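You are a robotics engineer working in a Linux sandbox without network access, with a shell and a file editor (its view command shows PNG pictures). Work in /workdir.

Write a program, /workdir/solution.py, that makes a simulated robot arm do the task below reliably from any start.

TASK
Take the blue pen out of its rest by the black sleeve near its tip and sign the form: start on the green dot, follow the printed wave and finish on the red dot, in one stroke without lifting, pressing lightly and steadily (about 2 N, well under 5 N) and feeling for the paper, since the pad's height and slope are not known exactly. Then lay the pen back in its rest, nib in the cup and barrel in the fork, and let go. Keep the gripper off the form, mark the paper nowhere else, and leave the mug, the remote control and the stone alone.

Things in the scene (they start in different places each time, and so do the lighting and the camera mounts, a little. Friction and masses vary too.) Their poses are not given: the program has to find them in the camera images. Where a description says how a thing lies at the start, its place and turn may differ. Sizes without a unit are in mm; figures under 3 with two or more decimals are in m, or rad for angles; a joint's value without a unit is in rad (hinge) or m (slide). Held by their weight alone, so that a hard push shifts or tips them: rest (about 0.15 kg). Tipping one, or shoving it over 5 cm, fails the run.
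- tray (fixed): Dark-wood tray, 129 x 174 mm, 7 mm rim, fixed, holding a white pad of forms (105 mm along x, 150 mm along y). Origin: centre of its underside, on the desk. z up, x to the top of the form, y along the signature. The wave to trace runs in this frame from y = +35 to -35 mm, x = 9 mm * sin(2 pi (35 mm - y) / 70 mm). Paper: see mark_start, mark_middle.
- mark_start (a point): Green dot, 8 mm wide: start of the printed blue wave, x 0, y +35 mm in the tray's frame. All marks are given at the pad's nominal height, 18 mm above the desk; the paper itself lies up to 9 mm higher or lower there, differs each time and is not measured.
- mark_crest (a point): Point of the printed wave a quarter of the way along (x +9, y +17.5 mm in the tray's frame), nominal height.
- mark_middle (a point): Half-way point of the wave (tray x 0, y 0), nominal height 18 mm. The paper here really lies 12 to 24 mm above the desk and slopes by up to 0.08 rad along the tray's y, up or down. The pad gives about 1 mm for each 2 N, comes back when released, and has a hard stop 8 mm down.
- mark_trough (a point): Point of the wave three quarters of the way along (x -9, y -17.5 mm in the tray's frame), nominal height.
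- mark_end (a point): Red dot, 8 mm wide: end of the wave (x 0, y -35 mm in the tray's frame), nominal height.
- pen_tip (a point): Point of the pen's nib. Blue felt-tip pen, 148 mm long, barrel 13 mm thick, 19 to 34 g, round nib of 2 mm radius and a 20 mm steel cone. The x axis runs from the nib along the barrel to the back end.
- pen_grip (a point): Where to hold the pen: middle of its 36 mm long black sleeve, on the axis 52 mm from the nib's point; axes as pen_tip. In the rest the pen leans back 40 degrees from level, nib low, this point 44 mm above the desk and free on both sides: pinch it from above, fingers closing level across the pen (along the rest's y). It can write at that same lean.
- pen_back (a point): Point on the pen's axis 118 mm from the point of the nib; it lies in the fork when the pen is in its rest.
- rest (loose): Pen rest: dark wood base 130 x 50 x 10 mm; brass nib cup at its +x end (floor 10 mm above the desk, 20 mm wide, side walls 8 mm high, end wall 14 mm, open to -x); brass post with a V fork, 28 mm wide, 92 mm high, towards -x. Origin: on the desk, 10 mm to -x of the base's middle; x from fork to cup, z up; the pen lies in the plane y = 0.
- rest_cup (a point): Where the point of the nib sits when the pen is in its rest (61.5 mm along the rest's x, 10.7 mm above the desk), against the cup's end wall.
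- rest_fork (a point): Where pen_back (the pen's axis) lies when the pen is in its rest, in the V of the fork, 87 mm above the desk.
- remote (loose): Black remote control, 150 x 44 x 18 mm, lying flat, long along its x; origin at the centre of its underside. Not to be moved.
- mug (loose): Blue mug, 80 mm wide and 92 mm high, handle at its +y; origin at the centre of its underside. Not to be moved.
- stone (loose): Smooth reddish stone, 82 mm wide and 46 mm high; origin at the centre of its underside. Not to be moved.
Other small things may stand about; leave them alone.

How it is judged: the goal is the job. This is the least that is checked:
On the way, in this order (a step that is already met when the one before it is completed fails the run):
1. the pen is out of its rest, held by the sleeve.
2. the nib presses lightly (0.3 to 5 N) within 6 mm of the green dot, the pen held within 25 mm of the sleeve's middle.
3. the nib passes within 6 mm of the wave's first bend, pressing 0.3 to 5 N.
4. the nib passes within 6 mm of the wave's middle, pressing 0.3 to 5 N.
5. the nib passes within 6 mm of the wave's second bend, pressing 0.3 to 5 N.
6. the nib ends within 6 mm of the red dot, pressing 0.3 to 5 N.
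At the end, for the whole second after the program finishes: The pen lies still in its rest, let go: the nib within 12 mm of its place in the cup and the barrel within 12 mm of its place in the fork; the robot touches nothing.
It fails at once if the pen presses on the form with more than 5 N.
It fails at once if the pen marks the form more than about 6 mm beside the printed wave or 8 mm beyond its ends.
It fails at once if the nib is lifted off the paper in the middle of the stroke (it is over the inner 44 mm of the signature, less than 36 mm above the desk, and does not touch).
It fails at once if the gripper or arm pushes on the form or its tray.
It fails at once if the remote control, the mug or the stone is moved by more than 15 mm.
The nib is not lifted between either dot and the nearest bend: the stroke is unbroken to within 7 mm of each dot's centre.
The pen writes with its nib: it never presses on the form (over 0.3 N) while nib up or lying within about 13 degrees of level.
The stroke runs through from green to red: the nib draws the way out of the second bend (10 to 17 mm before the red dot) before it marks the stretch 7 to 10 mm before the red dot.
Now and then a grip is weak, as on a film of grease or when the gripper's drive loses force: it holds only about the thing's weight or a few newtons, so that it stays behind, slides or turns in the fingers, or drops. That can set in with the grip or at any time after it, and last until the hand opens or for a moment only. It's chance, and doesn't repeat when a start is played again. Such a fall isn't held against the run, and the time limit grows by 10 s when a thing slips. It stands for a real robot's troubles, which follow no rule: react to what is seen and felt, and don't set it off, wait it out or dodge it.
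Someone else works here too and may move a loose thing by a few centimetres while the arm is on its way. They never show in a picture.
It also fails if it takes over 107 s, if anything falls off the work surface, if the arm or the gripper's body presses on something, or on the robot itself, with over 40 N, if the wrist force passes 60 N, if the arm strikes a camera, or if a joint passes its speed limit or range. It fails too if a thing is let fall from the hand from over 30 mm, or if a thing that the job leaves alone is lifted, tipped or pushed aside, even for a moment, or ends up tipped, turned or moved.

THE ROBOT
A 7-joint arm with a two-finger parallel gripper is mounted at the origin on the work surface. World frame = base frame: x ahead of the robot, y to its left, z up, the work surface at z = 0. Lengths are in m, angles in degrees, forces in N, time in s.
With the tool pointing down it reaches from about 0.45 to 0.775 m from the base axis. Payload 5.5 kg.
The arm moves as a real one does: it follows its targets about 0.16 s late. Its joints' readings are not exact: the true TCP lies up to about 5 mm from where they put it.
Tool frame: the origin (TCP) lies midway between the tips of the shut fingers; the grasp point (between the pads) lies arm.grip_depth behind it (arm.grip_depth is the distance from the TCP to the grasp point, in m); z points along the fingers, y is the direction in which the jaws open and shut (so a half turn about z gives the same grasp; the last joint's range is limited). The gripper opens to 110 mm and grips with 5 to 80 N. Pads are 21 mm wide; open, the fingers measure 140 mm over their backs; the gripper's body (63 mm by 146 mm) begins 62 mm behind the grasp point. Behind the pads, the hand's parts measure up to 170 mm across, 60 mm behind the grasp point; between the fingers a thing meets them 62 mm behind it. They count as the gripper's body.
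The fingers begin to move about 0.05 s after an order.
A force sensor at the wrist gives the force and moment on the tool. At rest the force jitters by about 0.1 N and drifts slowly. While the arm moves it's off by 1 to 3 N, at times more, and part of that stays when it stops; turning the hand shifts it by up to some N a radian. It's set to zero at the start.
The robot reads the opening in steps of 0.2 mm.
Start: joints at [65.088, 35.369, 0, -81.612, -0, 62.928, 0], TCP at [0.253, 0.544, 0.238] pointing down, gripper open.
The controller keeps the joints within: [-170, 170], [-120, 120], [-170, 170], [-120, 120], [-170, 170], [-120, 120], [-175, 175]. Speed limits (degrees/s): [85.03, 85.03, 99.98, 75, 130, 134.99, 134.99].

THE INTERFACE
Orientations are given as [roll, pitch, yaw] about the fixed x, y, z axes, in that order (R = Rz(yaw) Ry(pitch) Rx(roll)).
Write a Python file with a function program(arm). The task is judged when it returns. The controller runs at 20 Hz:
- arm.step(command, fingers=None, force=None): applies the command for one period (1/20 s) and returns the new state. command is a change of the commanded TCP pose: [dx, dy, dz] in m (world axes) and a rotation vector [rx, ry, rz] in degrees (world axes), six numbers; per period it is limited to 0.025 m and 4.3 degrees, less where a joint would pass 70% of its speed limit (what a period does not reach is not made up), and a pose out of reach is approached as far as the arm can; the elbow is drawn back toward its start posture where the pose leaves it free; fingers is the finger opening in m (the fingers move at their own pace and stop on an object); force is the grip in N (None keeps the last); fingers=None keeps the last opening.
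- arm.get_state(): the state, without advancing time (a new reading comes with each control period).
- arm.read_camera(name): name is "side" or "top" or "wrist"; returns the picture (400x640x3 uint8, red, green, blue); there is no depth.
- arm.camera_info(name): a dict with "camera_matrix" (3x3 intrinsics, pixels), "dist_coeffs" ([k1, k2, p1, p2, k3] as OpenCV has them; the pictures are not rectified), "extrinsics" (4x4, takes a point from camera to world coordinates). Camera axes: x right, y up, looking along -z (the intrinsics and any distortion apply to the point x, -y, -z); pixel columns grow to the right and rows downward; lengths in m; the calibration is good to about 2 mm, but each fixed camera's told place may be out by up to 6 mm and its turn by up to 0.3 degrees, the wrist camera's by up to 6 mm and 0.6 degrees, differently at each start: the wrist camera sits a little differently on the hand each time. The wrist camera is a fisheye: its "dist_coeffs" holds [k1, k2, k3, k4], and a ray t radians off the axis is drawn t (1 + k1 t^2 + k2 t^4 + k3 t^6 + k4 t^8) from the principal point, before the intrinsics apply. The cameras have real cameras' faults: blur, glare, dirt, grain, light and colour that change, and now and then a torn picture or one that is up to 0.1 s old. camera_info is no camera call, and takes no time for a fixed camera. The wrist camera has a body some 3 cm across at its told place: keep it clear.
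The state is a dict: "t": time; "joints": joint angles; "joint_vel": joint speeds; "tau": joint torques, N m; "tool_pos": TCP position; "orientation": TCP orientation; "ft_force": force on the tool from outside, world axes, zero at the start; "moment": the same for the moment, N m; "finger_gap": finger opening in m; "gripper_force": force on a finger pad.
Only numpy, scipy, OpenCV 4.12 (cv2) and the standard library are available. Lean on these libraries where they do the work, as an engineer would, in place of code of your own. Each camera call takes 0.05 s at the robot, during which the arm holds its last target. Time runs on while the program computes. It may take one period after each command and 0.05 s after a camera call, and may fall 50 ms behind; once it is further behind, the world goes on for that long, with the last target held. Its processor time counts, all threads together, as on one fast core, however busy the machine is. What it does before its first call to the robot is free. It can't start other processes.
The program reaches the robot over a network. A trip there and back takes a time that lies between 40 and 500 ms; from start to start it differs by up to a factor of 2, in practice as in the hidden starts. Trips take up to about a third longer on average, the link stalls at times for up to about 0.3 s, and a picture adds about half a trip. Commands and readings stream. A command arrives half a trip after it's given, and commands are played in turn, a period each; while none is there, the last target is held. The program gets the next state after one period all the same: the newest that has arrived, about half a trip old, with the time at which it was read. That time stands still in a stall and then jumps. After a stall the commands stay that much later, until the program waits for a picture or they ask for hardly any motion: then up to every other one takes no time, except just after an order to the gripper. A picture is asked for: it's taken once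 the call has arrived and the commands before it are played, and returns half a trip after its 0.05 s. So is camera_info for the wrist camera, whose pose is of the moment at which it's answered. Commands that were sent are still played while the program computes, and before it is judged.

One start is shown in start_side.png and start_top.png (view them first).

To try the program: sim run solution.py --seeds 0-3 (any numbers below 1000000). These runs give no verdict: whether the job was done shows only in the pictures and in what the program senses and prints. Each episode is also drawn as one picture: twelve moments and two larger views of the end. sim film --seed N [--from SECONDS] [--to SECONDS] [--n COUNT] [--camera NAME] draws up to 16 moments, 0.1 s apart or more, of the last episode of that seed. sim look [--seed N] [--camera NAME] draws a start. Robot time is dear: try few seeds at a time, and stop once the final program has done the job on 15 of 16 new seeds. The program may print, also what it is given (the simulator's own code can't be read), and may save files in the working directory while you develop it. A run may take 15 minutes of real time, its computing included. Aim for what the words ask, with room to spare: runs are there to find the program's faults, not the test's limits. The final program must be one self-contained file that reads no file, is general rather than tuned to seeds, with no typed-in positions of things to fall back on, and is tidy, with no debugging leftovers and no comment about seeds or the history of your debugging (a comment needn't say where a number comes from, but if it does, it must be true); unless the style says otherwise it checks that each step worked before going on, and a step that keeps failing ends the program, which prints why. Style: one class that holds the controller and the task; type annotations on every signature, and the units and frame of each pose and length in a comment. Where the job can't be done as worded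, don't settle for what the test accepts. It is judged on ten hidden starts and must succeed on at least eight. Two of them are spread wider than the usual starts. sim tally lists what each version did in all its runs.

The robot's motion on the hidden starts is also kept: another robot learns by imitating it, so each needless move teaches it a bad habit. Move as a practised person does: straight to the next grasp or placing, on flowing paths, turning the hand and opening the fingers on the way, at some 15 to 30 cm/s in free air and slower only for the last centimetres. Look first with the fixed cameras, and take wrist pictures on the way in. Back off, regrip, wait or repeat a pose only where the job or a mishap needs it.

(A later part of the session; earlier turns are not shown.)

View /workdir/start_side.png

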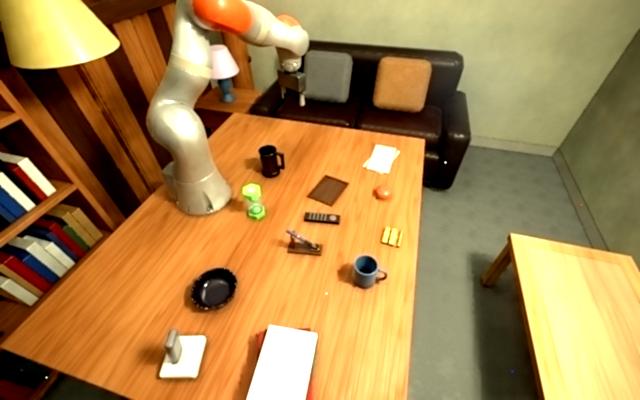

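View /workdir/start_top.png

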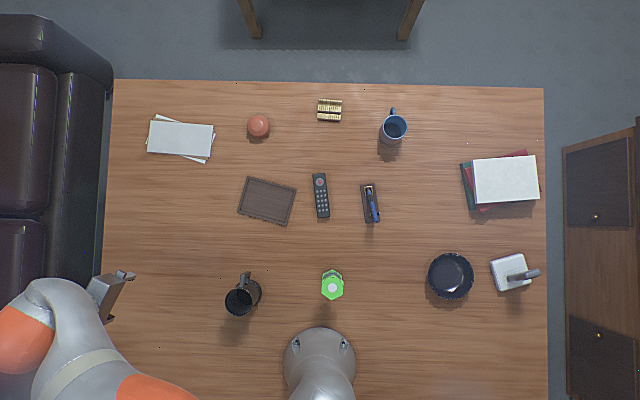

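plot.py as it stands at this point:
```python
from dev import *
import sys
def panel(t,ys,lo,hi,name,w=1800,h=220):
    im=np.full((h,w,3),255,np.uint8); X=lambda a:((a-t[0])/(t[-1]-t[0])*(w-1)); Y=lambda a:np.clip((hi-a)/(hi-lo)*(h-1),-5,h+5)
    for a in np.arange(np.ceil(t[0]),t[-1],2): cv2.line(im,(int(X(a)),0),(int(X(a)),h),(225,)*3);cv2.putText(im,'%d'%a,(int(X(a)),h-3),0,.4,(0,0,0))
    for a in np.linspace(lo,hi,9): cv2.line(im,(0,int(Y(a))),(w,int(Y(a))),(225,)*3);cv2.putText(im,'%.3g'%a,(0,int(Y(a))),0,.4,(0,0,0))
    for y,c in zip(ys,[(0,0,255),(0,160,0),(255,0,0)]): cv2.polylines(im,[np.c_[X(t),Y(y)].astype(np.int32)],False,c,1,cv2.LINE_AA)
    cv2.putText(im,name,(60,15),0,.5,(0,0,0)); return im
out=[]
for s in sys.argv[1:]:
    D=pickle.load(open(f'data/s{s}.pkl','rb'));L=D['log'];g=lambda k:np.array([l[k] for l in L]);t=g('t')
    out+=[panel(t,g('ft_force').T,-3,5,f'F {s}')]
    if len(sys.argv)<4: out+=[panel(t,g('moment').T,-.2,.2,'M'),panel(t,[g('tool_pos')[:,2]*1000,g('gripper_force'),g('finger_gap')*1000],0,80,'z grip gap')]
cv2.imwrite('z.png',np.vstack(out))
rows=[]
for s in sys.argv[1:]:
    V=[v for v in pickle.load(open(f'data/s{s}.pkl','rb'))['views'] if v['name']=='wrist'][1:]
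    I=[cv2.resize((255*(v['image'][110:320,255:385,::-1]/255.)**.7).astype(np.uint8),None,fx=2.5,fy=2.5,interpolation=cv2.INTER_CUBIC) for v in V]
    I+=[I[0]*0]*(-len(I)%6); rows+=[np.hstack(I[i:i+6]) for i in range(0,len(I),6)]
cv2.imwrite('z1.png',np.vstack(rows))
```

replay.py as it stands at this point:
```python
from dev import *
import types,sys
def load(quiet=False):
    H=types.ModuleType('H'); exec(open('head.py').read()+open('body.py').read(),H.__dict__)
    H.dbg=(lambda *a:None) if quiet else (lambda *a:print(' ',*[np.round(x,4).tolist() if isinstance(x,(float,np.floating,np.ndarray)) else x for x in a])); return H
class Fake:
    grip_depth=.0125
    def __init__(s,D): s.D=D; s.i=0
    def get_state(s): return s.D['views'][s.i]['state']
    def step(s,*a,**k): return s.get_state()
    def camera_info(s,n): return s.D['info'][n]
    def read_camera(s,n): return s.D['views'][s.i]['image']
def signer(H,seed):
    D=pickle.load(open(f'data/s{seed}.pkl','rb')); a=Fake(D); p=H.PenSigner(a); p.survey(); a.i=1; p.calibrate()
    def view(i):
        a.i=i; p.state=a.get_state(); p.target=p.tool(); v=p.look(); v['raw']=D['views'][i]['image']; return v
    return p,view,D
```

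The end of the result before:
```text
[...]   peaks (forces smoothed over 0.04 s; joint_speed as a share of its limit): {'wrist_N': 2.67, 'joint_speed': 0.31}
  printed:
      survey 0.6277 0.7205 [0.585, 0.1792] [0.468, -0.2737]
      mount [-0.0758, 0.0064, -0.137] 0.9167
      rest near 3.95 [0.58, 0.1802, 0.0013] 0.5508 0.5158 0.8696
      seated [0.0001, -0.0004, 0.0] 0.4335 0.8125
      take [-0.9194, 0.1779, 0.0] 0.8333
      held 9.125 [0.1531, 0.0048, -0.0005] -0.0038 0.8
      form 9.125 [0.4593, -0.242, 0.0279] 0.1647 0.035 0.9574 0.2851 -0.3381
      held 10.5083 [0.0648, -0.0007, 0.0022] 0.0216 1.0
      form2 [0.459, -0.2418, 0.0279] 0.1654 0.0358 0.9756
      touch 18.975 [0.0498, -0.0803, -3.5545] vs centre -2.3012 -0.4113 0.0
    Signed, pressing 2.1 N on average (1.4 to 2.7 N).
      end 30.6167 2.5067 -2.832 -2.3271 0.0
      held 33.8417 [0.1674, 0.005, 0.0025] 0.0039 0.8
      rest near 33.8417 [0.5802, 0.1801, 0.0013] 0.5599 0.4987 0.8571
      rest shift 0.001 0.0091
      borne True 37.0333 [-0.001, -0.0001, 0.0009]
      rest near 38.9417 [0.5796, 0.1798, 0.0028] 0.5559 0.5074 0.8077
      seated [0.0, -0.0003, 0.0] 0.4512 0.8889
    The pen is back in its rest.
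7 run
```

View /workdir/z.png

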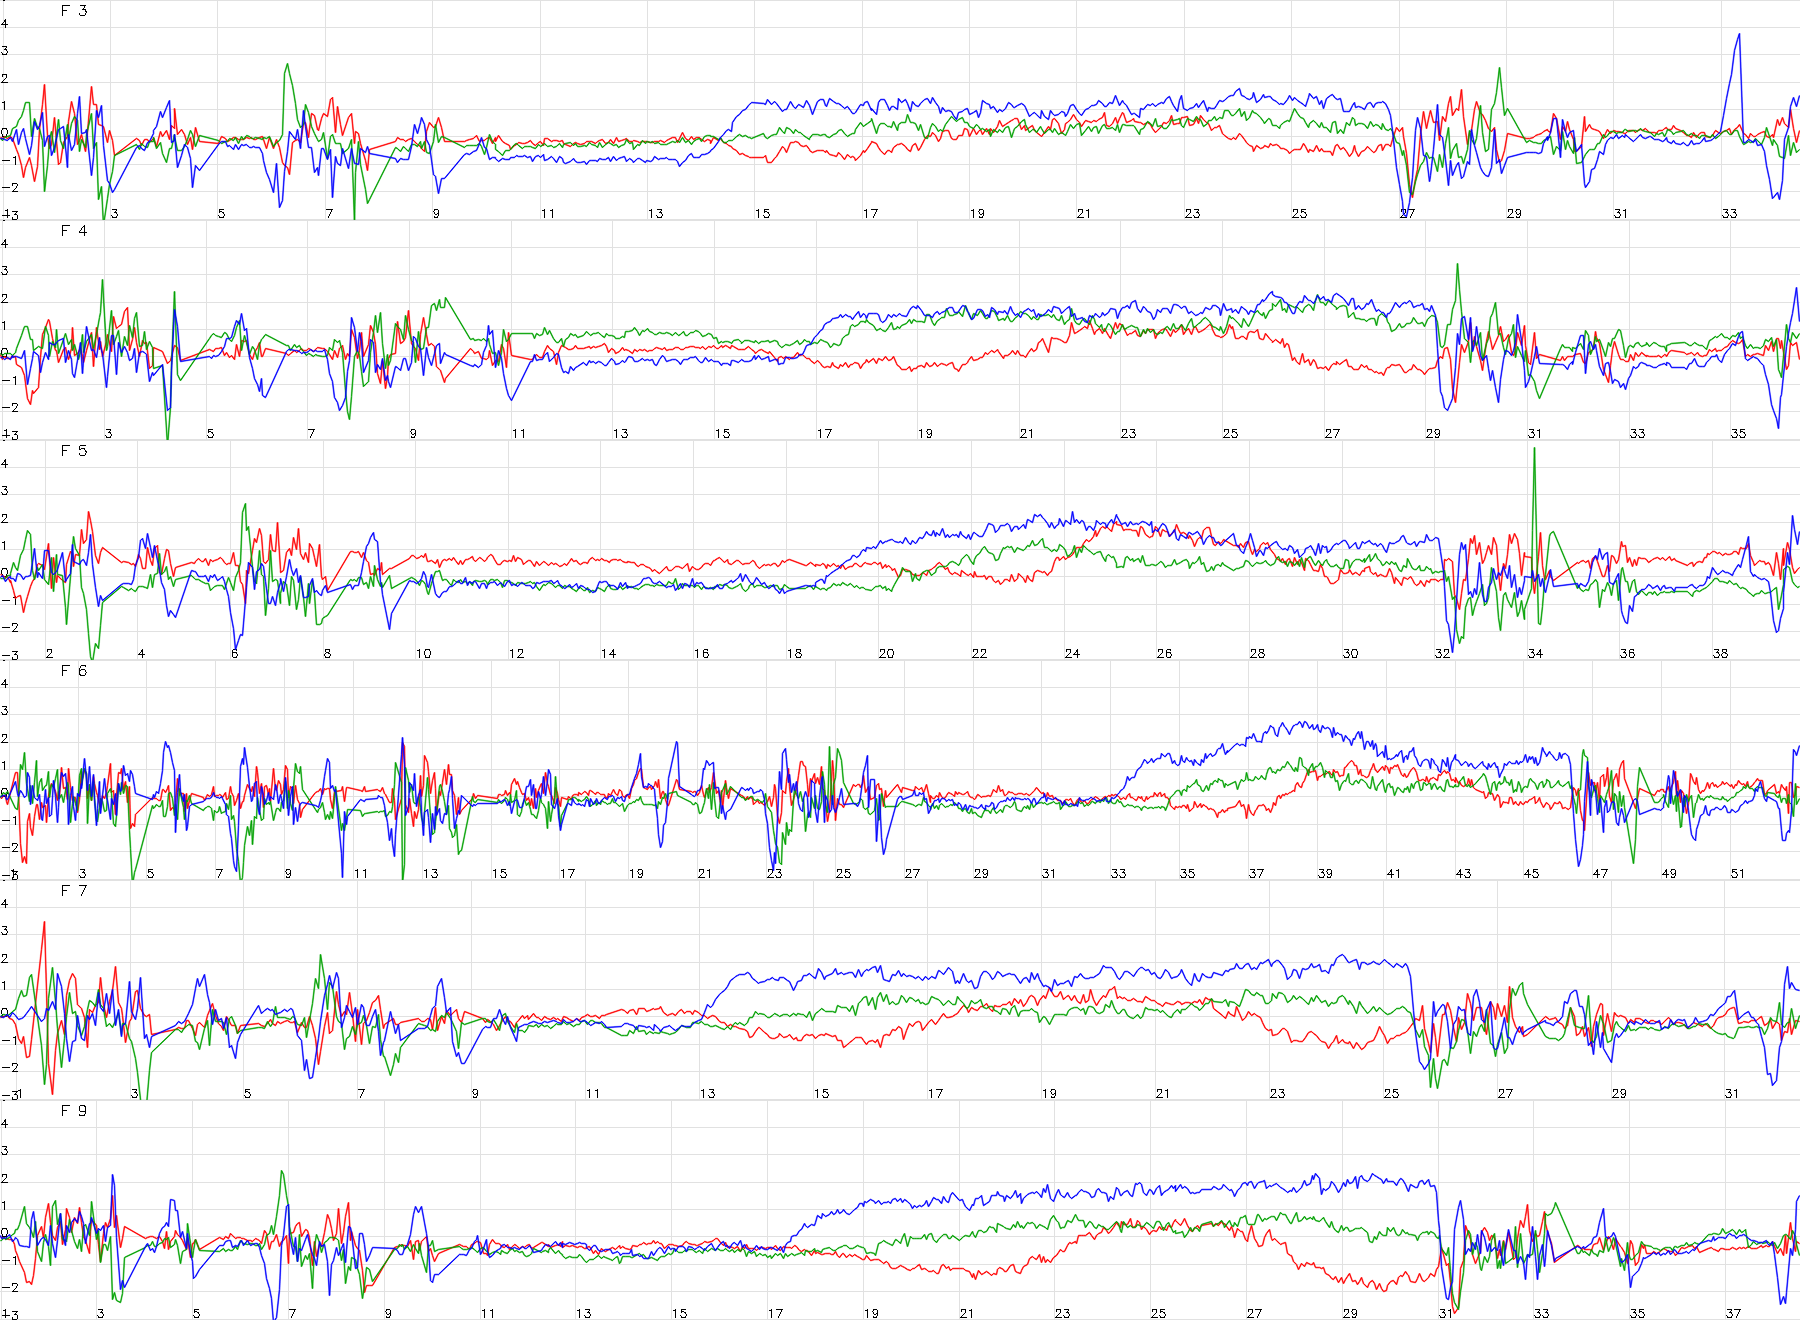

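```bash
cd /workdir; python3 plot.py 6 5; cat > t6.py <<'E'
from replay import *
H=load(1)
p,view,D=signer(H,0)
p.locate_form(view(4))
for i in range(2,len(D['views'])):
    v=view(i);P,q=H.refine([v],H.FORM_MODEL,H.search([v],H.FORM_MODEL,H.around(p.form,x=(.006,.002),y=(.006,.002),rx=(.09,.03)),.003)[0],(.005,.005,.005,.06,.005,.05));print(i,p.state['t'],P[:3,3],P[2,1],q)
E
python3 t6.py; for s in 0 1 2 3 4 5 6 7 9; do cp data/s$s.pkl data/sb$s.pkl; done
```

View /workdir/z1.png

```text
2 5.075 [0.5418 0.1837 0.035 ] 0.06999869626597252 0.8378378378378378
3 6.5333 [0.5416 0.1879 0.0327] 0.0842473256963607 0.358974358974359
4 9.8 [0.5364 0.1872 0.0314] 0.07412099926156267 0.9791666666666666
5 10.9917 [0.5365 0.186  0.0311] 0.08324235874014106 0.9545454545454546
6 17.675 [0.5366 0.1858 0.0314] 0.08020936604144528 0.9545454545454546
7 33.6667 [0.5416 0.1838 0.0352] 0.06926756283818174 0.8205128205128205
8 37.6083 [0.5415 0.1845 0.0355] 0.06798759841040083 0.8461538461538461
```

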